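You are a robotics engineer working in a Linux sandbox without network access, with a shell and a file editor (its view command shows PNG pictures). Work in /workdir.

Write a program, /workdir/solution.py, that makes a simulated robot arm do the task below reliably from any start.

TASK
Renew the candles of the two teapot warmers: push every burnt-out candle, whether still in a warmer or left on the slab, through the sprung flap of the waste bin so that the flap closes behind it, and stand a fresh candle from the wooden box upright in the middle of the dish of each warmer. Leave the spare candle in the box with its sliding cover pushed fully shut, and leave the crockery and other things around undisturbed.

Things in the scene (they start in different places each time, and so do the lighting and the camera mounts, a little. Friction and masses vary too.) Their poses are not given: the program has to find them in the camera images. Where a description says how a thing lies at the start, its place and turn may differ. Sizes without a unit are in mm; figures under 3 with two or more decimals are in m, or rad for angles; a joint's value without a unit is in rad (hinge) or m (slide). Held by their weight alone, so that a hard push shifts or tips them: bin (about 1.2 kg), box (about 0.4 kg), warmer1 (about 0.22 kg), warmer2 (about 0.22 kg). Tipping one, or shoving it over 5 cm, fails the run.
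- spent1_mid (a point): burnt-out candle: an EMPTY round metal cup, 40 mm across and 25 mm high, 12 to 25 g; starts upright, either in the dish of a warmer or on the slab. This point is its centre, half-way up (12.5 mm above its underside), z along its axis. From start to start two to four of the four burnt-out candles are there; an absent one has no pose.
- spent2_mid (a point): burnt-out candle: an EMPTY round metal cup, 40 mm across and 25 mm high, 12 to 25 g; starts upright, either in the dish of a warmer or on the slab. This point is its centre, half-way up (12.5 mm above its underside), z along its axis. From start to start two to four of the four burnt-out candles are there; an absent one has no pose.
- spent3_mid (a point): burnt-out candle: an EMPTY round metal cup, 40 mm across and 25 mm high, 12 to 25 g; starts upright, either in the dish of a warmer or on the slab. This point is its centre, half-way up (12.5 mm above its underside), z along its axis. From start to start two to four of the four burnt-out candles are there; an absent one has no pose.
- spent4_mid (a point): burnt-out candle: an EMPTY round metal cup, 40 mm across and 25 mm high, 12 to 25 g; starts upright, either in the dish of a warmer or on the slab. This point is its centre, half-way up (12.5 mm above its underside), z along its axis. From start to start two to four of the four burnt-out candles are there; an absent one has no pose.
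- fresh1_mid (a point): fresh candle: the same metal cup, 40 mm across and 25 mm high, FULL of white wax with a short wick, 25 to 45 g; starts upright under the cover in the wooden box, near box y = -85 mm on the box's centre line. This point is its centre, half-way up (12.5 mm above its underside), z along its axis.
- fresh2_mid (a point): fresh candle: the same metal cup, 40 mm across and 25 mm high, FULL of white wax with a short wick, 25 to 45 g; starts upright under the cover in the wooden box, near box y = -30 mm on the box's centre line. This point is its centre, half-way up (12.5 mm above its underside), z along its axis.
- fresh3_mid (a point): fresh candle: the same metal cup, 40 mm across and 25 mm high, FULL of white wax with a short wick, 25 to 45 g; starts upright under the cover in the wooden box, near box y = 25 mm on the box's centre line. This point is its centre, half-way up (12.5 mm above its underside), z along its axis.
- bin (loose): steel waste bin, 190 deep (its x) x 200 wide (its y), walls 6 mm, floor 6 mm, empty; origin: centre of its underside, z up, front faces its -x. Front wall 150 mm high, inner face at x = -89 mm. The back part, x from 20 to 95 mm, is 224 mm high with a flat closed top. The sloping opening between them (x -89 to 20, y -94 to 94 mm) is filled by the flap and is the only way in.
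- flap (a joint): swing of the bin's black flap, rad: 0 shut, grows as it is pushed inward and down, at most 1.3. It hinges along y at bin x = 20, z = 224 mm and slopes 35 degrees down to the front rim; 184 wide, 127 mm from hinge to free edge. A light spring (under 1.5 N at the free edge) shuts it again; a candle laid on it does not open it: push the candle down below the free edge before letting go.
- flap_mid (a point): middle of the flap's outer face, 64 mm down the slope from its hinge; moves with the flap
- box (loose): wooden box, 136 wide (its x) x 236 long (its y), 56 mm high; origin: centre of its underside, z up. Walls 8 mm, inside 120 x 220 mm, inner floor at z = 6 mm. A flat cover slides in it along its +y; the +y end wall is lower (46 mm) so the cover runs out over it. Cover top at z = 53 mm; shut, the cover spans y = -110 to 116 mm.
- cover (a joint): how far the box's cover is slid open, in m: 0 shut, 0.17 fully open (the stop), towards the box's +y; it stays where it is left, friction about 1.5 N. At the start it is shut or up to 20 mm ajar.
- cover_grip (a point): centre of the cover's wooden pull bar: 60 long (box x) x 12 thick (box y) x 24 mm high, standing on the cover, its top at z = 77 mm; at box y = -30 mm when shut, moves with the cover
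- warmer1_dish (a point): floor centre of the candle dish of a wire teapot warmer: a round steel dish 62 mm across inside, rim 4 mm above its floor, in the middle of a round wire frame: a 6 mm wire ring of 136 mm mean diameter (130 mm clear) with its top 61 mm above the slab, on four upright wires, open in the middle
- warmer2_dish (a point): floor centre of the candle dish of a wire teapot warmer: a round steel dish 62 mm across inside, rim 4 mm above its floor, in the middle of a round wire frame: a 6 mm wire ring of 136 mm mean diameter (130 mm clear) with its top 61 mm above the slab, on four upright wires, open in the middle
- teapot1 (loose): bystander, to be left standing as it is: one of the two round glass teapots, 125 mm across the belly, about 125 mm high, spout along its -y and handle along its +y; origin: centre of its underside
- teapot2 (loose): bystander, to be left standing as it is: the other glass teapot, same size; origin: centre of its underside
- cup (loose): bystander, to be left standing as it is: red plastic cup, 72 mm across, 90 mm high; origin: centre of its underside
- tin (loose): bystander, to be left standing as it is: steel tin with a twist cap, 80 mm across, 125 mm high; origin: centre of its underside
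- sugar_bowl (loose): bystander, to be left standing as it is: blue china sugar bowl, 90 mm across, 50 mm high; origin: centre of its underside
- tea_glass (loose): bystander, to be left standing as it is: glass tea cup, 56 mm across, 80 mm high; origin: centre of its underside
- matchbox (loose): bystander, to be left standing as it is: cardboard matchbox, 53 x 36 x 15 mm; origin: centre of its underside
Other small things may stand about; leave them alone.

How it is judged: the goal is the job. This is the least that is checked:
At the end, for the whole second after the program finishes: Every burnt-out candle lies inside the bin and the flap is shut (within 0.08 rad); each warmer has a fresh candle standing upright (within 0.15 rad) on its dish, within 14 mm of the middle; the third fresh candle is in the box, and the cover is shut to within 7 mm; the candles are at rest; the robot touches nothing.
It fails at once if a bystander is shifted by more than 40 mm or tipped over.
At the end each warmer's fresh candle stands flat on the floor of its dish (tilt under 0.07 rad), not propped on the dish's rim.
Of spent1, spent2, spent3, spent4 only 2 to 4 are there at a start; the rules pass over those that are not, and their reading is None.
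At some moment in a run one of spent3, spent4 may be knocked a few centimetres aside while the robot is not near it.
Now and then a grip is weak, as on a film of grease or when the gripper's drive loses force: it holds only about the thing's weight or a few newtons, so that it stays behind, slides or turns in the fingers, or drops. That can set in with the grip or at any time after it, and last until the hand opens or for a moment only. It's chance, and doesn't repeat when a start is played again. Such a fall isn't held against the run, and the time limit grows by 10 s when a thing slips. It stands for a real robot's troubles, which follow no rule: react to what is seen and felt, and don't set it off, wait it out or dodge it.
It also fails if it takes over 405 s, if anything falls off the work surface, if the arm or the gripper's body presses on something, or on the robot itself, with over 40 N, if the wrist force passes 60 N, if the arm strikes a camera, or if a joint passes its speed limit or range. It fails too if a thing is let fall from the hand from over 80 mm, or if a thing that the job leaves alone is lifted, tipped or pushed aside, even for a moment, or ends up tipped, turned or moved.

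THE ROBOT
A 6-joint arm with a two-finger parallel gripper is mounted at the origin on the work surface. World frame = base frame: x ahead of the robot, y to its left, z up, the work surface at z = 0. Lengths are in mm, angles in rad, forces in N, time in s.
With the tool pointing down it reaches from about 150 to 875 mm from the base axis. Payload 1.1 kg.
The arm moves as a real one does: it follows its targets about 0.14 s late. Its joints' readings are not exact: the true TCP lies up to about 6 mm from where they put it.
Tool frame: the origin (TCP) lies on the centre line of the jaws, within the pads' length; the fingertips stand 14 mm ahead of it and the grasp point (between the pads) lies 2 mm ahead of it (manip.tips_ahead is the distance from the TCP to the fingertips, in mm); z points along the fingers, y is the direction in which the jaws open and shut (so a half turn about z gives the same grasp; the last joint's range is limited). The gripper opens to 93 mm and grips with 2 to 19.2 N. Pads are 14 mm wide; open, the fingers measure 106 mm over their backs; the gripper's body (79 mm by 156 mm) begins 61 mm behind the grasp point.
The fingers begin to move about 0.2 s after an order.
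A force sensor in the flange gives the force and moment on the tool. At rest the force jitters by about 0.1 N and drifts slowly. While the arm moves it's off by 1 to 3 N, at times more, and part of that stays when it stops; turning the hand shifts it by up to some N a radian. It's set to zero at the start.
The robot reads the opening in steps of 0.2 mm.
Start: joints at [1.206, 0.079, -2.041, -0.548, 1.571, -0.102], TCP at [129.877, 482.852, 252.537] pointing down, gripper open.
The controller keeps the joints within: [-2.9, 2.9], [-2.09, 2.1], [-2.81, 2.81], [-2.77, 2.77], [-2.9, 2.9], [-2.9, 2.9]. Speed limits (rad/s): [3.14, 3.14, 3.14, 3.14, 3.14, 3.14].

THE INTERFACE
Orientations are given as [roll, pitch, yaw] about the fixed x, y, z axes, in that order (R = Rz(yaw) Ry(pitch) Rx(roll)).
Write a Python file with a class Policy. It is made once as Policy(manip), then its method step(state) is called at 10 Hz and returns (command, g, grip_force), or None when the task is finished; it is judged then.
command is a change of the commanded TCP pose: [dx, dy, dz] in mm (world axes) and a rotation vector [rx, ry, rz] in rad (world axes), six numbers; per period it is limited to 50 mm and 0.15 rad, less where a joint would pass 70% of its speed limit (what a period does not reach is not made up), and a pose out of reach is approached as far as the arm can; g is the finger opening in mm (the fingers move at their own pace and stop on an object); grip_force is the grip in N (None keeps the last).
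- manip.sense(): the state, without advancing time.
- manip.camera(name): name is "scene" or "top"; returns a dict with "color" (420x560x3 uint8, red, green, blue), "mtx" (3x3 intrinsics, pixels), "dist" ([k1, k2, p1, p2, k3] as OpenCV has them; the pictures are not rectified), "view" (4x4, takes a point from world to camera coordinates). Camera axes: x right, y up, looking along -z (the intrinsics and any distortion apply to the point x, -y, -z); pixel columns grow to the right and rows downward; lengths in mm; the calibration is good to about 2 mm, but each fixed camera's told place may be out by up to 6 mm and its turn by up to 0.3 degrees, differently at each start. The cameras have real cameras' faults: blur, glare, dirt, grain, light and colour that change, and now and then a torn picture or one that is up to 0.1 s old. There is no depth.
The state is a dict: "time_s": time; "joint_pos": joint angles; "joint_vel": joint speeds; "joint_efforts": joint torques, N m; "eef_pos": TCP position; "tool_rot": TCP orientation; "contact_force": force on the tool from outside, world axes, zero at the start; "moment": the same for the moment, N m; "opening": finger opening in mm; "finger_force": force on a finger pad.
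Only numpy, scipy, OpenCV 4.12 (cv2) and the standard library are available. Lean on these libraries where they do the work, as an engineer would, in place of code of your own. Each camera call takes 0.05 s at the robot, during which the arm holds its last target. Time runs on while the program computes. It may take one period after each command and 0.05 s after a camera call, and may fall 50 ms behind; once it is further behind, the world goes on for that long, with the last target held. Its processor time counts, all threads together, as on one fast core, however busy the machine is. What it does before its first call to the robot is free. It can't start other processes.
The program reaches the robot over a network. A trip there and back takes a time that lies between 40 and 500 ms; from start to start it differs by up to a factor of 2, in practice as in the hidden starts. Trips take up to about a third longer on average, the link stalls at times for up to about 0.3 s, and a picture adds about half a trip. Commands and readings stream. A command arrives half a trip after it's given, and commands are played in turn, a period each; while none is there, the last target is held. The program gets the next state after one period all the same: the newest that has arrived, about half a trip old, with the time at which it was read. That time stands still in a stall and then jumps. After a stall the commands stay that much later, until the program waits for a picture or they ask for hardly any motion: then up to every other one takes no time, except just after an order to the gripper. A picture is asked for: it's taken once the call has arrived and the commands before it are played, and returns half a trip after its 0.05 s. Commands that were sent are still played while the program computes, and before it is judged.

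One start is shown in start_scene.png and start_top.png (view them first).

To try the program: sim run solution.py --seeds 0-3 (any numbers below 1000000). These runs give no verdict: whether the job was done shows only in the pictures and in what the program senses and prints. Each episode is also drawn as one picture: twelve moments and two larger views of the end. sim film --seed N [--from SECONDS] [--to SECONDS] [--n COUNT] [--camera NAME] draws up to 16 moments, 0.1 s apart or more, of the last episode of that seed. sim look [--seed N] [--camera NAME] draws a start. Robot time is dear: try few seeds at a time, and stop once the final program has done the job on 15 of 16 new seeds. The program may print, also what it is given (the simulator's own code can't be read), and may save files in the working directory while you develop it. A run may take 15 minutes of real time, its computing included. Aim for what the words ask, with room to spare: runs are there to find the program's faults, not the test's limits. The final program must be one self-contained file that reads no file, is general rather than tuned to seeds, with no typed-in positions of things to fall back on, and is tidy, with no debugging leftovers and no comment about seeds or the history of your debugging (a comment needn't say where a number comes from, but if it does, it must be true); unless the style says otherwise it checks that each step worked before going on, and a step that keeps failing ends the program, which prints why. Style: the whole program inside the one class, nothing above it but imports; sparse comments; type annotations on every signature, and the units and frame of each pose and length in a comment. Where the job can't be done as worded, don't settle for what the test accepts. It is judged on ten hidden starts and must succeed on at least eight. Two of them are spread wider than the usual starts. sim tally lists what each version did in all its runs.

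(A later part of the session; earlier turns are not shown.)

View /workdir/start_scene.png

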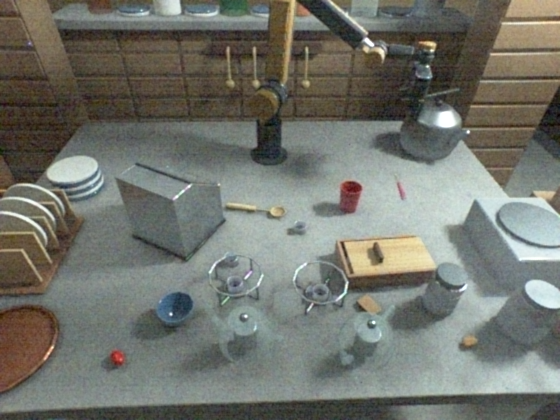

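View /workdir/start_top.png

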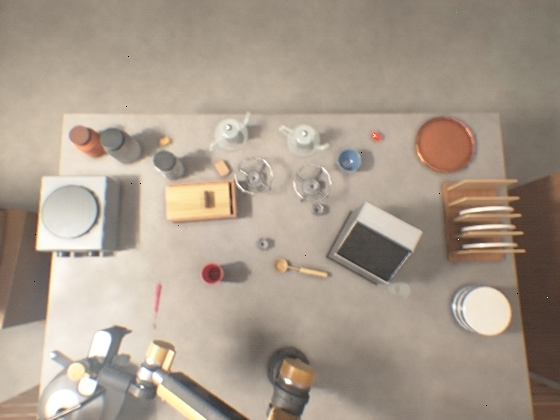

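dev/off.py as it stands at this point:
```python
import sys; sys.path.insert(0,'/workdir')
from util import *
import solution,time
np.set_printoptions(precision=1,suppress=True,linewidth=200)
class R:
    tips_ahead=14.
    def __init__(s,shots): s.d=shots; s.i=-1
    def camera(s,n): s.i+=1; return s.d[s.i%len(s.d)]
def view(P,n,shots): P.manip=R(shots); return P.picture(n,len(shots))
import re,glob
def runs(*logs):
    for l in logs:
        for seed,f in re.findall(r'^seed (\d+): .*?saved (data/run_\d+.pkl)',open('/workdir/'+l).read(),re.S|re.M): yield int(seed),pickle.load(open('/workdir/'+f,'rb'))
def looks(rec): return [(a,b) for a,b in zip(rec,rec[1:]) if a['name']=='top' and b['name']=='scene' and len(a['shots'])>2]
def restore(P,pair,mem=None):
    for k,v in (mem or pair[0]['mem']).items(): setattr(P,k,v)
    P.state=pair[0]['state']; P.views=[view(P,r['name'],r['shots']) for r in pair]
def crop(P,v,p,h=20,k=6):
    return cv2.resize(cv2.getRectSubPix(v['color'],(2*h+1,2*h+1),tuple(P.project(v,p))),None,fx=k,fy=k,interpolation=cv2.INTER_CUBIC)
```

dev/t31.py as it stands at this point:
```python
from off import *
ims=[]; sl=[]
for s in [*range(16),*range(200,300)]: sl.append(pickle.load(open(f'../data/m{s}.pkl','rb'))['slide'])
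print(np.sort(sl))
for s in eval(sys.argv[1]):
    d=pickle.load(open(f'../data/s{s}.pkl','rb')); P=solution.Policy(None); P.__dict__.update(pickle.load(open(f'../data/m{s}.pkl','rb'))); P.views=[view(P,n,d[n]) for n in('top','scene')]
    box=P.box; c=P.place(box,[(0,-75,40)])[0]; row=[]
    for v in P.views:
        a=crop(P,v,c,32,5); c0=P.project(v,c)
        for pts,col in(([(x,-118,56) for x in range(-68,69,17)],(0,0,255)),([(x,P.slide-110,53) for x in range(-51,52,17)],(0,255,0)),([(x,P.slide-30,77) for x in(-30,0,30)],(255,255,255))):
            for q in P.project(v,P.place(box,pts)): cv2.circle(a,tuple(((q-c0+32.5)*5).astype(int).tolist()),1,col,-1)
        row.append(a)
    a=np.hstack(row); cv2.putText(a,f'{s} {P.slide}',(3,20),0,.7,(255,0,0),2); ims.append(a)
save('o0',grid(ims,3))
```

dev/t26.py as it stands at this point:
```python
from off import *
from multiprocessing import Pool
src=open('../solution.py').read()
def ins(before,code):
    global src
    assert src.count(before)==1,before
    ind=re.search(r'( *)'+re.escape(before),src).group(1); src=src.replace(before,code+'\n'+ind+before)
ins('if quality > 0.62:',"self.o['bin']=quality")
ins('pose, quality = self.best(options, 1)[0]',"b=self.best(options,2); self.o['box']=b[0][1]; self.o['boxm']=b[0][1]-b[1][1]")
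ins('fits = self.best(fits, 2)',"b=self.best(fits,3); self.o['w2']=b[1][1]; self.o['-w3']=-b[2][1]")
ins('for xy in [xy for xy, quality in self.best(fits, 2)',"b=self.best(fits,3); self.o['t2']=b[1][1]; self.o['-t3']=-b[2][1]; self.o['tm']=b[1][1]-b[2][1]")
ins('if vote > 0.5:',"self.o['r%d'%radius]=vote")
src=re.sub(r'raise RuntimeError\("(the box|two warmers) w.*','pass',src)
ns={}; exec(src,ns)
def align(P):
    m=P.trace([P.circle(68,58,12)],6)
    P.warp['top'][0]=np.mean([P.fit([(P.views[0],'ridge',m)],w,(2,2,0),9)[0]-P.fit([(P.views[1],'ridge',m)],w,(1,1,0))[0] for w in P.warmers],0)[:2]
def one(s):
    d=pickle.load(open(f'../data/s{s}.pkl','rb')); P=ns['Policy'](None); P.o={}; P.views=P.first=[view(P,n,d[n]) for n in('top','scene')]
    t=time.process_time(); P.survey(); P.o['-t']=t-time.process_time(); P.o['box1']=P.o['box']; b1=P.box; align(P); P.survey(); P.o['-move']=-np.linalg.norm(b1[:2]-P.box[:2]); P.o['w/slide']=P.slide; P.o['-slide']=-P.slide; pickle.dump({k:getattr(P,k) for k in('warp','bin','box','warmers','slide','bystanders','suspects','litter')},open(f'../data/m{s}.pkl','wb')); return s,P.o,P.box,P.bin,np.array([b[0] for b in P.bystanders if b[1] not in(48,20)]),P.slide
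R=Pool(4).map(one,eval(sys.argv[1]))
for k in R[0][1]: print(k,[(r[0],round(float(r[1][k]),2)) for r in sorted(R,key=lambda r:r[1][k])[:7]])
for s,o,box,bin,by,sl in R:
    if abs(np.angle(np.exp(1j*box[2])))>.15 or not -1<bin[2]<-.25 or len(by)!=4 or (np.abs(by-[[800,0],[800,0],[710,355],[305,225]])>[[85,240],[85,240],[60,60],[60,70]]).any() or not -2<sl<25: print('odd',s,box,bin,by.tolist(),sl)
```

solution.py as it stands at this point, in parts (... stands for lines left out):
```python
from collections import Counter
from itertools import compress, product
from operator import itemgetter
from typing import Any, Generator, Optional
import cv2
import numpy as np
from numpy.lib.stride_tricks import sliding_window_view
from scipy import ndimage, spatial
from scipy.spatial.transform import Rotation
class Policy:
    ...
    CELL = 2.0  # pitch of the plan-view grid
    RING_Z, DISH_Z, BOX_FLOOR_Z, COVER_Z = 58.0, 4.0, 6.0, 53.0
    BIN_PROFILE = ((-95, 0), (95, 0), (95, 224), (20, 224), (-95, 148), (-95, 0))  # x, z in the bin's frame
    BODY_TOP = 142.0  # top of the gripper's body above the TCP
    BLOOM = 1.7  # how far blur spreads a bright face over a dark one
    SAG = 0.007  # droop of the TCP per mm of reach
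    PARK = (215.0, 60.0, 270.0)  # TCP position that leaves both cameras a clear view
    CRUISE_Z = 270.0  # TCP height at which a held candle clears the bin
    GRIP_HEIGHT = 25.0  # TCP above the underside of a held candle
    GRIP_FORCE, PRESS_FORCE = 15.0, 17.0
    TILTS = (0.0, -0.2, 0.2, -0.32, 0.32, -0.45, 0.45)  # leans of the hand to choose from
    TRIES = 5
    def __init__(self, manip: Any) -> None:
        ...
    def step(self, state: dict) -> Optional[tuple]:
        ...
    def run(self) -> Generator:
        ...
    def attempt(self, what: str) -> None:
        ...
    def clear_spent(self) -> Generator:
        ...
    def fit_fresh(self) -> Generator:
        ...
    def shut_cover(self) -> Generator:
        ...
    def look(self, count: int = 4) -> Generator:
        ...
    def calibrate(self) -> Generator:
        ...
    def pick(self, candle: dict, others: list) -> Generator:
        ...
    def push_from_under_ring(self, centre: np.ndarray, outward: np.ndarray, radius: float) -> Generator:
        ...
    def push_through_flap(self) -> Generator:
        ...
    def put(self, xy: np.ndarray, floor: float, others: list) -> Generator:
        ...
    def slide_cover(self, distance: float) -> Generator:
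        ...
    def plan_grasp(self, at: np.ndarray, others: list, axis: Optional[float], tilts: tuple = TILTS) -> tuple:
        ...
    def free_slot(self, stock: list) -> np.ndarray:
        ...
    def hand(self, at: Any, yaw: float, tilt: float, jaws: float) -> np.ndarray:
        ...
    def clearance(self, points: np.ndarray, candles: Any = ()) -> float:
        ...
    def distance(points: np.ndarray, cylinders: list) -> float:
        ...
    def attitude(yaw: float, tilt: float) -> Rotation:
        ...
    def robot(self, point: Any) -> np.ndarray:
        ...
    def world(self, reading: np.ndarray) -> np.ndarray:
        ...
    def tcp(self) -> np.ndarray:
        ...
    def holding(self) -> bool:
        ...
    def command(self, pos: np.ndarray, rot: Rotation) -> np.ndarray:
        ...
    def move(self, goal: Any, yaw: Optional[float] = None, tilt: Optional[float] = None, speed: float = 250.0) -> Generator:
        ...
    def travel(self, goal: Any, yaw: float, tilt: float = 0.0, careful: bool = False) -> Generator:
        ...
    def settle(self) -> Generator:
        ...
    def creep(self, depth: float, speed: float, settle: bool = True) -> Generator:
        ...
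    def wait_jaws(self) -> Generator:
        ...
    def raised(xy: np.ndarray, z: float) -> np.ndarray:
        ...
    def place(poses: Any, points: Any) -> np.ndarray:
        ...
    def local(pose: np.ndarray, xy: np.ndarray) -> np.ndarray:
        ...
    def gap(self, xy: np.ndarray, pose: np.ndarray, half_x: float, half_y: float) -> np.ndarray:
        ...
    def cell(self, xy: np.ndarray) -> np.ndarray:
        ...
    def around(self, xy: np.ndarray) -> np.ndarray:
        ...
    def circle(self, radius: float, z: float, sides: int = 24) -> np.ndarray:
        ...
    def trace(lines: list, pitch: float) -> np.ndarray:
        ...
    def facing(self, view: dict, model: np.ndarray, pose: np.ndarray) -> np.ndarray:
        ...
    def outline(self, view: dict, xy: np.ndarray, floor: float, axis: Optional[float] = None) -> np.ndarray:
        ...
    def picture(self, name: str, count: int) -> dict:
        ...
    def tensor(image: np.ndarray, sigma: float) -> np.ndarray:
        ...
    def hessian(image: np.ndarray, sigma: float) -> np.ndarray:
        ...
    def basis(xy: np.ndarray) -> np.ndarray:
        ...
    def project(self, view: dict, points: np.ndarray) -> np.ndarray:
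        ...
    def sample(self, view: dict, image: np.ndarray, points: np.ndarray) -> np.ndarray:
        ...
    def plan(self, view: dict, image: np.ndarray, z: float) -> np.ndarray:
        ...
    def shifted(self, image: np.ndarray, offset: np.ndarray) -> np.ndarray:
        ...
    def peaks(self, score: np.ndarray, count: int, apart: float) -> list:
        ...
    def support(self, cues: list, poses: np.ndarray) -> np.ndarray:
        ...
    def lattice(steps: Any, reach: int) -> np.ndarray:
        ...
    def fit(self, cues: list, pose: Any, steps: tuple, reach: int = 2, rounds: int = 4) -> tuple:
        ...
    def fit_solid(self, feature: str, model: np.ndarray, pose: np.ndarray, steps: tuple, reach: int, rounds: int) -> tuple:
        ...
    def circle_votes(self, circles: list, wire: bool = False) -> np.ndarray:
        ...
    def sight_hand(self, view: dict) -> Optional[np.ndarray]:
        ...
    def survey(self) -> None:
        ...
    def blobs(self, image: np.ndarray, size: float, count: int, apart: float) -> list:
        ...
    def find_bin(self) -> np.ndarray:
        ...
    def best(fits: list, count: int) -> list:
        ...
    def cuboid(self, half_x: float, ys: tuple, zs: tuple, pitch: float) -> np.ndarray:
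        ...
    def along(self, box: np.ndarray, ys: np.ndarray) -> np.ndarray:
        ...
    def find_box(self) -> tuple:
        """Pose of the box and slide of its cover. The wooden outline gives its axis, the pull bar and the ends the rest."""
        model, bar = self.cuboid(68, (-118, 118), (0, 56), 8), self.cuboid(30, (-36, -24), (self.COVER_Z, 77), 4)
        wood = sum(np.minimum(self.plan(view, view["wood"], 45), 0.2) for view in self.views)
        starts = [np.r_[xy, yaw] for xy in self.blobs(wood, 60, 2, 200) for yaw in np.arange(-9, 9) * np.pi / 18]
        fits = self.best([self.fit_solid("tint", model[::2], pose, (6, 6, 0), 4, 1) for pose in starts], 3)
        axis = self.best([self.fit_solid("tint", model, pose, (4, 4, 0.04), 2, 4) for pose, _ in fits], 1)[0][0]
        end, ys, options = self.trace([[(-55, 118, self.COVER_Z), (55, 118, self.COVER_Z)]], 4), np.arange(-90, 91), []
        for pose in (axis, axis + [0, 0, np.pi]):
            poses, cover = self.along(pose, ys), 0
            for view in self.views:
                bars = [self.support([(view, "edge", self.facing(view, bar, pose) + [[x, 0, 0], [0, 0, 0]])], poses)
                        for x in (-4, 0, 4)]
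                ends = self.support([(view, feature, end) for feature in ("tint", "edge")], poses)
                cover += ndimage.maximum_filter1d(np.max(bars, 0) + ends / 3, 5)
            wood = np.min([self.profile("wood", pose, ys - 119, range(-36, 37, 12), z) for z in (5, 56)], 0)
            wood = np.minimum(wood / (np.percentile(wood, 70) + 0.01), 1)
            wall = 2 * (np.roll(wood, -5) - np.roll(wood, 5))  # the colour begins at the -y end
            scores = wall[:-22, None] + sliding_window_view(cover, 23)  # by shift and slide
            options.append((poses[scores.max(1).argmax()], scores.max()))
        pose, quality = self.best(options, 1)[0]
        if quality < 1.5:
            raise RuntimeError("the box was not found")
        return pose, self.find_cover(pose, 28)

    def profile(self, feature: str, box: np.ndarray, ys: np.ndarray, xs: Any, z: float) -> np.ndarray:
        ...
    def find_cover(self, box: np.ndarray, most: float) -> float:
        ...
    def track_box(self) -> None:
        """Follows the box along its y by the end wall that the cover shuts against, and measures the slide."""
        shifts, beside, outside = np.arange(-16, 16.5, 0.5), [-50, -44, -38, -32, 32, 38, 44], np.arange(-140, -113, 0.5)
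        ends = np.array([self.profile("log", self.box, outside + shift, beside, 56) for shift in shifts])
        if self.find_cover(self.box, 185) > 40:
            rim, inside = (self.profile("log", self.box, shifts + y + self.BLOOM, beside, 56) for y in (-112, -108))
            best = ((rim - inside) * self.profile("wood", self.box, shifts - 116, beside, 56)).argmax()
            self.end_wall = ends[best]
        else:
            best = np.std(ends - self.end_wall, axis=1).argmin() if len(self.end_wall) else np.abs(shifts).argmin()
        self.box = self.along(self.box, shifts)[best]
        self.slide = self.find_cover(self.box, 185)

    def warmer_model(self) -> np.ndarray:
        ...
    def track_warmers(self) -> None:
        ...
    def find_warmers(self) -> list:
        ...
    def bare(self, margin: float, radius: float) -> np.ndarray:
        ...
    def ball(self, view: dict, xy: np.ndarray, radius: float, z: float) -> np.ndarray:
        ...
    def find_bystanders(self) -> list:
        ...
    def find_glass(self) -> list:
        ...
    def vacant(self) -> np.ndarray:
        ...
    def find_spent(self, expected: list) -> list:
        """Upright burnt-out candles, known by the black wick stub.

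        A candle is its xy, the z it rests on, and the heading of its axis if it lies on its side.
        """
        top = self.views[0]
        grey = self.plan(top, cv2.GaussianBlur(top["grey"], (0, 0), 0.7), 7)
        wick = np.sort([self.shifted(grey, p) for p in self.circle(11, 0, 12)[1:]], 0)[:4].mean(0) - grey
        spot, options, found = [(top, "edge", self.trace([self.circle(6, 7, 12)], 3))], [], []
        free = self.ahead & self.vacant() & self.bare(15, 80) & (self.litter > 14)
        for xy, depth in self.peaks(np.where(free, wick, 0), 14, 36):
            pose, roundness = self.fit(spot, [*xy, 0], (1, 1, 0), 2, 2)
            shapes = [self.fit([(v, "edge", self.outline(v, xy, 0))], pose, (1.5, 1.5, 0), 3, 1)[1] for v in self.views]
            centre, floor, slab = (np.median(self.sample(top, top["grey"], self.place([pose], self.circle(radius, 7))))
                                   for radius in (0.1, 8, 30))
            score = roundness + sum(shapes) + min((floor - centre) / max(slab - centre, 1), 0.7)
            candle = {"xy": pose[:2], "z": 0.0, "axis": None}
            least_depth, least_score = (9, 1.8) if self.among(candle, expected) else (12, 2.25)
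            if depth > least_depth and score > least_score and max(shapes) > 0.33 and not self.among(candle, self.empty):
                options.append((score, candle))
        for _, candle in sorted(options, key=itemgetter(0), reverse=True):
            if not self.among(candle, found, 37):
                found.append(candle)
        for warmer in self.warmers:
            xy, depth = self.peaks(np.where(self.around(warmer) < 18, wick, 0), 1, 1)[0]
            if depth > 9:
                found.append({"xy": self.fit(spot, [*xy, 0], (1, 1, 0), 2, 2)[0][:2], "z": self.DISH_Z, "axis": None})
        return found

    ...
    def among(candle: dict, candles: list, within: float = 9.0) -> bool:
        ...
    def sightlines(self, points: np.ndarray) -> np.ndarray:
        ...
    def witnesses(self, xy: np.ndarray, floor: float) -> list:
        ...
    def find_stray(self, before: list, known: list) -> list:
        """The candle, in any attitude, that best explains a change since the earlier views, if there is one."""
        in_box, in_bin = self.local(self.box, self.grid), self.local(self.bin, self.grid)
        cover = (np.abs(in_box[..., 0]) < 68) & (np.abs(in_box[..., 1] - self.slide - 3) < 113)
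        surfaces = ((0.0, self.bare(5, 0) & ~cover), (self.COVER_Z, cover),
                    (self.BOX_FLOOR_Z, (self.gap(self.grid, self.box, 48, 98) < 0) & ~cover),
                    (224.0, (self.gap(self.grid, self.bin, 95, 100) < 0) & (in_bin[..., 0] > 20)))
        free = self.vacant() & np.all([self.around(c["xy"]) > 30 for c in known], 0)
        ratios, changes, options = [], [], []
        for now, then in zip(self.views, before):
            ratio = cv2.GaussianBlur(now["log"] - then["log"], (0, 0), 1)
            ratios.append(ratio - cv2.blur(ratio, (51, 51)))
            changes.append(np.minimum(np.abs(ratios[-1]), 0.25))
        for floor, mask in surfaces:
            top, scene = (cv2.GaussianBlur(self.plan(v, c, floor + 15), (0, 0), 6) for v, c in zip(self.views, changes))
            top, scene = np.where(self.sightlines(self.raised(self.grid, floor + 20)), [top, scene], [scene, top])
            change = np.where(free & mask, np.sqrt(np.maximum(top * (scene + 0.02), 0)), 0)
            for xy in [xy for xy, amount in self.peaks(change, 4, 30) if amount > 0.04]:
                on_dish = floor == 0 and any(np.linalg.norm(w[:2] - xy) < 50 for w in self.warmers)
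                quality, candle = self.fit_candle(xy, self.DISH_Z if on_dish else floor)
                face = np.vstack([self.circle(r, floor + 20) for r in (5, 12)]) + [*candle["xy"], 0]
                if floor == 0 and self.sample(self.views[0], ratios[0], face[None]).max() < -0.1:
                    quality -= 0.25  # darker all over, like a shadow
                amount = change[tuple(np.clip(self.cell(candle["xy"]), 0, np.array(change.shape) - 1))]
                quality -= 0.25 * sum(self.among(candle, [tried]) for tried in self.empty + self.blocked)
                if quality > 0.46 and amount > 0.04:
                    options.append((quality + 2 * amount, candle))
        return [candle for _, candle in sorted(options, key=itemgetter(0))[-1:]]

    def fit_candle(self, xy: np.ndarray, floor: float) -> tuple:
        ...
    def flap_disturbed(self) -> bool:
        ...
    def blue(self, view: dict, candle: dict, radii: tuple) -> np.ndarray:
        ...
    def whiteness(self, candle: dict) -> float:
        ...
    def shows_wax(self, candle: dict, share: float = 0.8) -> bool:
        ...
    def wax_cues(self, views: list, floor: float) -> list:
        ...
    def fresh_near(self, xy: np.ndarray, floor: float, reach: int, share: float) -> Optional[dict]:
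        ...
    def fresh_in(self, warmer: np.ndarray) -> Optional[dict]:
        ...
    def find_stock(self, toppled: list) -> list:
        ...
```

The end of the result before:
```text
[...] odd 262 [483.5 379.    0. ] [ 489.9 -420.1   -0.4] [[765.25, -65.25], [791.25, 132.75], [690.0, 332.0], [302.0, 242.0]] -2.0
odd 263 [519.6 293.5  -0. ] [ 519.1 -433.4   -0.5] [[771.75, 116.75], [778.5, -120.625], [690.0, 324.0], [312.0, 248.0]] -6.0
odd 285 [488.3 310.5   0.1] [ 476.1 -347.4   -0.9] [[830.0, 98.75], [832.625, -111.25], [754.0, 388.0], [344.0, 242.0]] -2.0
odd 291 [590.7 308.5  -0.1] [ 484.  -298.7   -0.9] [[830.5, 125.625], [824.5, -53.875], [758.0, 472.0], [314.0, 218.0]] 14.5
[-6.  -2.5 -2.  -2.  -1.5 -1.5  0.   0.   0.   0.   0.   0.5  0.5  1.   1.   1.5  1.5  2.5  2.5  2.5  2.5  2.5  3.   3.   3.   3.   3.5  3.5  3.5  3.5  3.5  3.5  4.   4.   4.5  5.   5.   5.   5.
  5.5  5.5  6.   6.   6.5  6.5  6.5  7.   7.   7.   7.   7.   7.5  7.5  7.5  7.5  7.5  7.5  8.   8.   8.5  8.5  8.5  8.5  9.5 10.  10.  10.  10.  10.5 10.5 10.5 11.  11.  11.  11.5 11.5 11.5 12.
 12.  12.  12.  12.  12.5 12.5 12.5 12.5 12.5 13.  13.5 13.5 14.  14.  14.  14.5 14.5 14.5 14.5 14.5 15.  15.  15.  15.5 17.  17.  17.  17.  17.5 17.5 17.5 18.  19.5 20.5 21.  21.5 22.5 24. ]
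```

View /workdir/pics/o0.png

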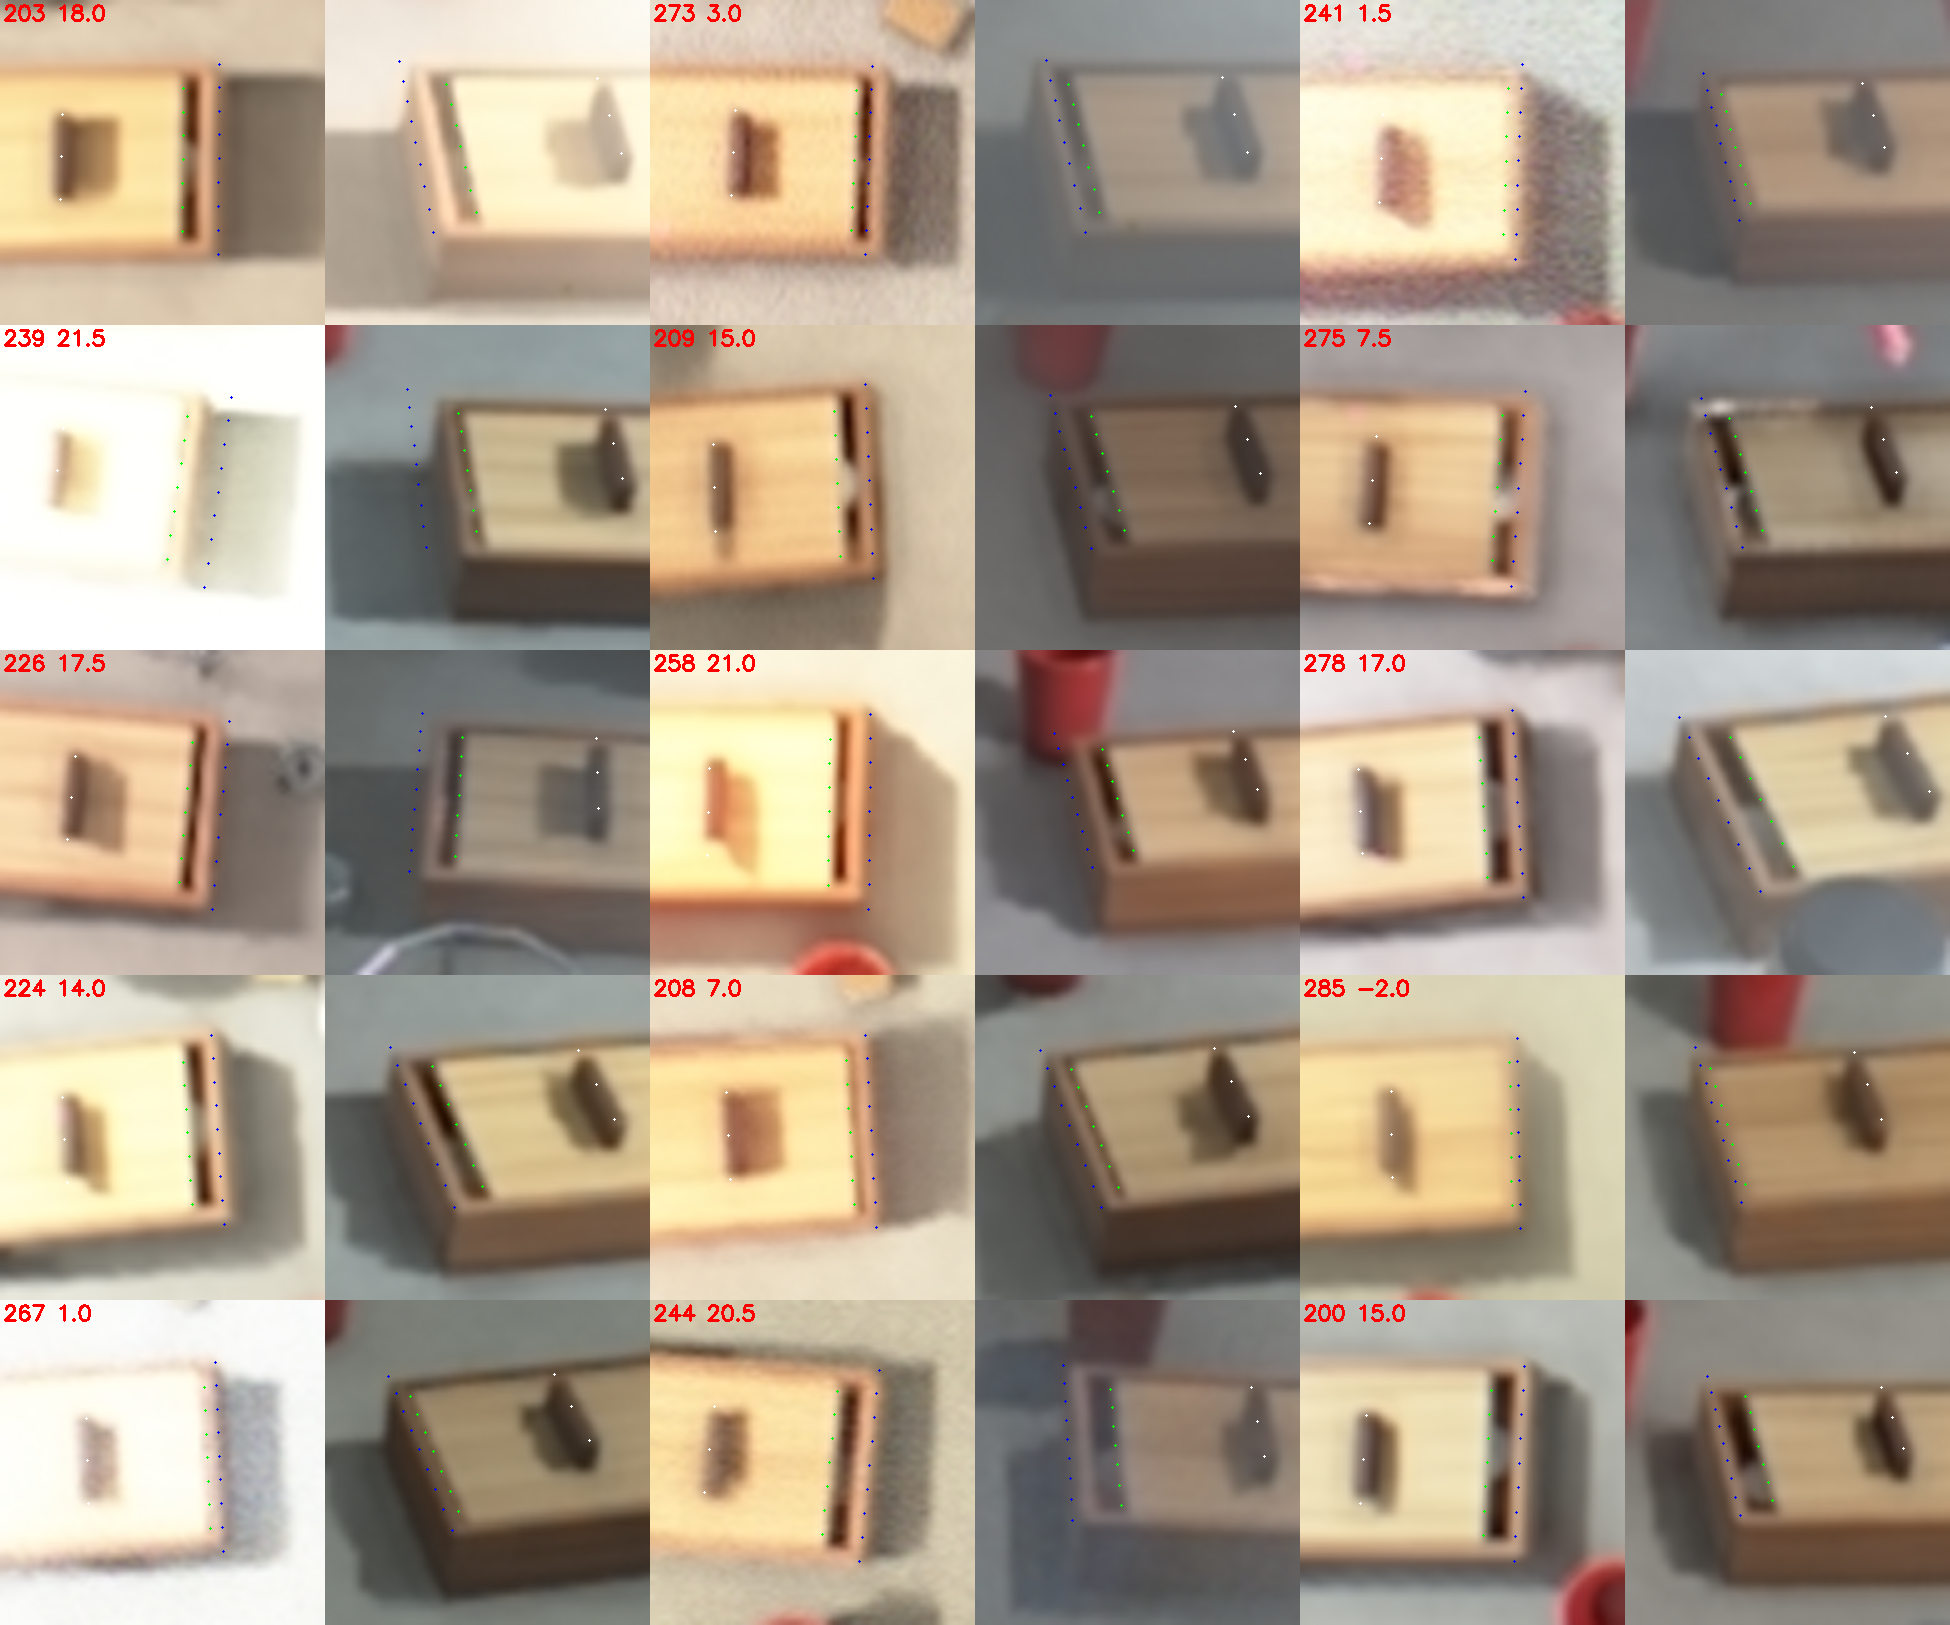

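```bash
cd /workdir && python3 - <<'E'
s=open('solution.py').read()
def rep(a,b):
    global s
    assert s.count(a)==1,(s.count(a),a)
    s=s.replace(a,b)
rep('''        end, ys, options = self.trace([[(-55, 118, self.COVER_Z), (55, 118, self.COVER_Z)]], 4), np.arange(-90, 91), []
''','''        ends = self.trace([[(-55, y, self.COVER_Z), (55, y, self.COVER_Z)] for y in (-112, 118)], 4)
        ys, options = np.arange(-90, 91), []
''')
rep('''                ends = self.support([(view, feature, end) for feature in ("tint", "edge")], poses)
                cover += ndimage.maximum_filter1d(np.max(bars, 0) + ends / 3, 5)
''','''                edges = self.support([(view, feature, ends) for feature in ("tint", "edge")], poses)
                cover += ndimage.maximum_filter1d(np.max(bars, 0) + 0.7 * edges, 5)
''')
rep('np.arange(-16, 16.5, 0.5)','np.arange(-20, 20.5, 0.5)')
open('solution.py','w').write(s)
E
cd dev; OMP_NUM_THREADS=1 python3 t26.py '[*range(16),*range(200,300)]' | grep -v -e '^[wtr]' -e '^-[wt]'
cat > t32.py <<'E'
from off import *
from multiprocessing import Pool
src=open('../solution.py').read()
def ins(before,code):
    global src
    assert src.count(before)==1,before
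    ind=re.search(r'( *)'+re.escape(before),src).group(1); src=src.replace(before,code+'\n'+ind+before)
ins('least_depth, least_score =',"self.o.append((score,depth,roundness,*shapes,pose[:2],self.litter[tuple(self.cell(xy))]))")
ins('if depth > 9:',"self.d.append((depth,xy))")
if len(sys.argv)>2: src=src.replace(' & (self.litter > 14)','')
ns={}; exec(src,ns)
def one(s):
    d=pickle.load(open(f'../data/s{s}.pkl','rb')); P=ns['Policy'](None); P.__dict__.update(pickle.load(open(f'../data/m{s}.pkl','rb'))); P.views=[view(P,n,d[n]) for n in('top','scene')]; P.o=[]; P.d=[]
    c=P.find_spent([]); f=lambda xy:np.hstack([crop(P,v,np.r_[xy,12],14,5) for v in P.views])
    return s,len(c),[(o[0],s,o[1:5],o[6],P.among(dict(xy=o[5]),c),f(o[5])) for o in P.o if o[0]>1.3],[(a,s,f(xy)) for a,xy in P.d]
R=Pool(4).map(one,eval(sys.argv[1]))
print('counts',[(r[0],r[1]) for r in R if not 2<=r[1]<=4])
O=sorted((o for r in R for o in r[2]),key=lambda o:o[0]); D=sorted((o for r in R for o in r[3]),key=lambda o:o[0]); ims=[]
def lab(im,t,ok): cv2.putText(im,t,(2,14),0,.5,(0,130,0) if ok else (255,0,0),1); ims.append(im)
for o in [o for o in O if not o[4]][-18:]+[o for o in O if o[4]][:12]+sorted([o for o in O if o[4]],key=lambda o:o[2][0])[:6]+[o for o in O if o[4] and o[3]<=14][:12]: lab(o[5],'%d s%.2f d%.0f %.1f %.1f %.1f l%d'%(o[1],o[0],*o[2],o[3]),o[4])
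for o in [o for o in D if o[0]<=9][-6:]+[o for o in D if o[0]>9][:12]: lab(o[2],'%d dish d%.1f'%(o[1],o[0]),o[0]>9)
save('o0',grid(ims,6))
E
OMP_NUM_THREADS=1 python3 t32.py '[*range(16),*range(200,300)]' nolitter
```

View /workdir/pics/o0.png

```text
bin [(202, 0.78), (294, 0.8), (241, 0.82), (272, 0.83), (223, 0.84), (220, 0.84), (221, 0.84)]
box [(239, 2.5), (241, 2.77), (247, 3.24), (243, 3.27), (285, 3.27), (208, 3.33), (281, 3.41)]
boxm [(241, 0.69), (239, 0.82), (243, 1.25), (281, 1.42), (278, 1.46), (273, 1.49), (236, 1.57)]
box1 [(239, 2.5), (285, 2.86), (241, 3.06), (247, 3.16), (208, 3.23), (203, 3.24), (209, 3.34)]
-move [(295, -17.98), (285, -15.74), (233, -11.55), (277, -11.31), (209, -10.9), (223, -10.52), (203, -10.2)]
-slide [(233, -24.0), (243, -21.5), (258, -21.0), (244, -20.5), (239, -19.5), (283, -19.5), (203, -18.0)]
odd 214 [474.7 350.5  -0.1] [ 442.4 -426.9   -0.4] [[803.875, -119.25], [765.25, 62.0], [728.0, 388.0], [298.0, 170.0]] -2.5
odd 226 [522.4 163.   -0.1] [ 567.4 -377.3   -0.4] [[820.625, -131.25], [800.5, 229.0], [730.0, 486.0], [356.0, 266.0]] 17.5
odd 257 [480.9 249.5   0. ] [ 508.1 -332.4   -0.3] [[813.875, -98.625], [791.25, 107.5], [738.0, 388.0], [324.0, 232.0]] -2.5
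odd 262 [483.5 380.    0. ] [ 489.9 -420.1   -0.4] [[765.25, -65.25], [791.25, 132.75], [690.0, 332.0], [302.0, 242.0]] -3.0
odd 263 [519.6 292.5  -0. ] [ 519.1 -433.4   -0.5] [[771.75, 116.75], [778.5, -120.625], [690.0, 324.0], [312.0, 248.0]] -5.0
odd 291 [590.7 308.5  -0.1] [ 484.  -298.7   -0.9] [[830.5, 125.625], [824.5, -53.875], [758.0, 472.0], [314.0, 218.0]] 14.5
counts [(208, 5)]
```

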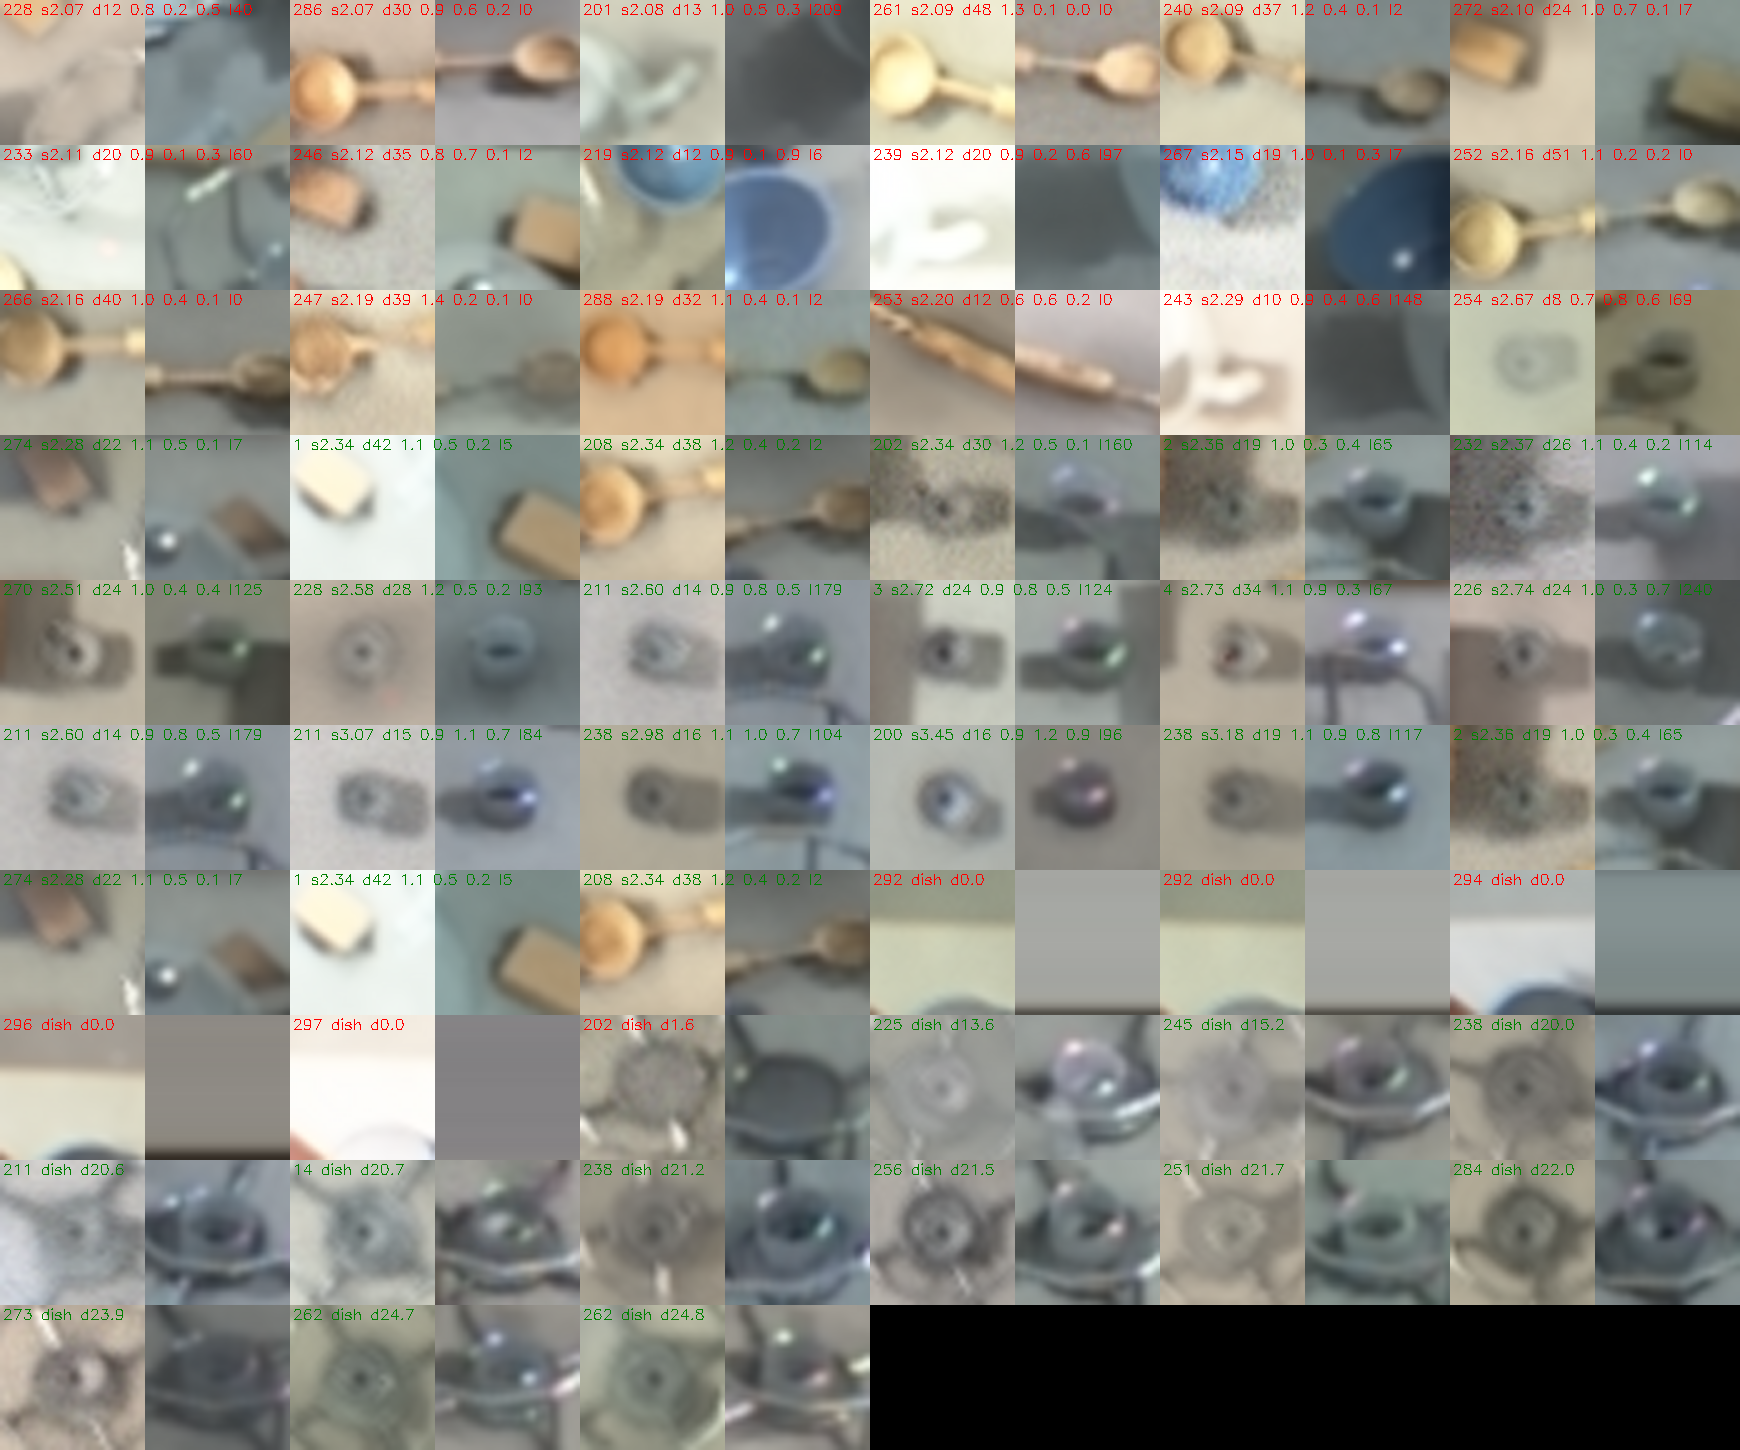

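```bash
cd /workdir && python3 - <<'E'
s=open('solution.py').read()
def rep(a,b):
    global s
    assert s.count(a)==1,(s.count(a),a)
    s=s.replace(a,b)
def between(a,b,new):
    global s
    i=s.index(a); j=s.index(b,i); s=s[:i]+new+s[j:]
rep('self.bare(15, 80) & (self.litter > 14)\n        for xy, depth in self.peaks(np.where(free, wick, 0), 14, 36):','self.bare(15, 80)\n        for xy, depth in self.peaks(np.where(free, wick, 0), 26, 30):')
between('            score = roundness + sum(shapes)','                options.append((score, candle))','''            candle = {"xy": pose[:2], "z": 0.0, "axis": None}
            score = roundness + sum(shapes) + min((floor - centre) / max(slab - centre, 1), 0.7) + 0.05 * min(depth - 13, 0)
            cluttered = self.litter[tuple(self.cell(xy))] < 14 or any(
                np.linalg.norm(at - xy) < 120 for at, radius, _ in self.bystanders if radius > 60)
            score += 0.4 * self.among(candle, expected) - 0.4 * cluttered
            if score > 2.2 and max(shapes) > 0.3 and not self.among(candle, self.empty):
''')
rep('''options.append((score, candle))
        for _, candle in sorted(options, key=itemgetter(0), reverse=True):''','''options.append((candle, score))
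        for candle, _ in self.best(options, 4):''')
rep('if depth > 9:','if depth > 6:')
rep('''options.append((quality + 2 * amount, candle))
        return [candle for _, candle in sorted(options, key=itemgetter(0))[-1:]]''','''options.append((candle, quality + 2 * amount))
        return [candle for candle, _ in self.best(options, 1)]''')
open('solution.py','w').write(s)
E
cd dev; sed -i "s/least_depth, least_score =/if score > 2.2 and/; s/if depth > 9:/if depth > 6:/" t32.py; OMP_NUM_THREADS=1 python3 t32.py '[*range(16),*range(200,300)]'
cat > t33.py <<'E'
from off import *
for seed,(rec,track) in runs(*sys.argv[1:]):
    L=looks(rec); P=solution.Policy(None); restore(P,L[0],L[1][0]['mem']); P.survey(); o=[]
    for pair in L[1:]:
        if pair[0]['mem']['slide']>60 or pair[0]['t']>125: break
        P.views=[view(P,r['name'],r['shots']) for r in pair]; o.append(len(P.find_spent([])))
    print(seed,o,P.box,P.slide,'was',L[1][0]['mem']['box'],L[1][0]['mem']['slide'],np.round(np.array(sorted(w[:2].tolist() for w in P.warmers))-sorted(w[:2].tolist() for w in L[1][0]['mem']['warmers']),1).tolist())
E
python3 t33.py r1.log r2.log r5.log r3.log r4.log
```

View /workdir/pics/o0.png

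```text
counts []
4 [2, 1, 0, 0] [502.9 166.5  -0.1] 9.5 was [503.  166.   -0.1] 11.0 [[0.1, 0.0], [0.4, 0.2]]
1 [3, 2, 1, 0, 0] [395.9 300.   -0. ] 8.5 was [396.5 303.5  -0. ] 6.0 [[0.1, 0.2], [0.2, 0.2]]
2 [3, 2, 1, 0, 0] [478.2 282.   -0.1] 14.0 was [478.  281.   -0.1] 17.0 [[-0.6, -0.6], [-0.2, -0.4]]
9 [4, 3, 2, 1, 0] [518.1 307.5   0.1] 5.5 was [518.5 303.    0.1] 11.0 [[-0.2, 0.1], [-0.1, -0.1]]
11 [3, 3, 2, 1, 0, 0] [426.8 314.   -0.1] 1.0 was [427.  313.5  -0.1] 1.0 [[-0.1, -0.4], [-0.1, 0.1]]
100 [3, 2, 1, 0, 0] [528.7 297.    0.1] 1.5 was [529.5 292.    0.1] 6.5 [[-0.2, 0.3], [0.0, 0.0]]
101 [2, 1, 0, 0] [416.6 410.5  -0. ] 2.0 was [416.5 403.   -0. ] 9.5 [[0.2, 0.3], [-0.1, -0.2]]
102 [3, 2, 1, 1, 0] [485.  325.5   0. ] 11.5 was [484.5 324.    0. ] 13.5 [[0.2, 0.3], [0.2, 0.2]]
103 [4, 3, 2, 1, 0] [493.4 311.    0. ] 22.0 was [493. 316.   0.] 17.0 [[0.2, -0.2], [-0.2, 0.2]]
0 [2, 1, 2, 1, 0] [565.8 259.    0. ] 11.5 was [566.  253.5   0. ] 17.0 [[-0.3, 0.1], [0.2, 0.2]]
3 [2, 1, 1, 1, 1, 1] [482.5 277.5  -0.1] 3.5 was [482.  276.   -0.1] 5.0 [[-0.1, 0.0], [0.1, 0.0]]
14 [2, 1, 1] [509.7 373.    0. ] 10.5 was [510.  376.5   0.1] 7.0 [[0.2, 0.2], [0.4, 0.2]]
16 [2, 1, 0, 0, 0, 0] [546.  290.5   0.1] 22.0 was [546.  287.5   0.1] 25.5 [[0.1, -0.2], [-0.1, 0.3]]
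17 [2, 2, 2, 1] [460.9 210.    0. ] -0.5 was [461.5 205.5   0. ] 4.0 [[0.0, -0.1], [0.0, 0.2]]
18 [4, 3] [472.4 349.    0. ] 1.5 was [472. 342.   0.] 8.0 [[-0.1, -0.1], [0.1, 0.1]]
19 [2, 1, 1, 1] [484.5 339.    0. ] 8.5 was [485. 334.   0.] 13.5 [[1.1, 0.2], [0.6, 0.0]]
20 [3, 3, 2, 2, 1] [538.6 310.5   0.1] 0.5 was [542.  294.5   0.1] 17.0 [[0.4, 0.5], [-0.4, -0.3]]
```

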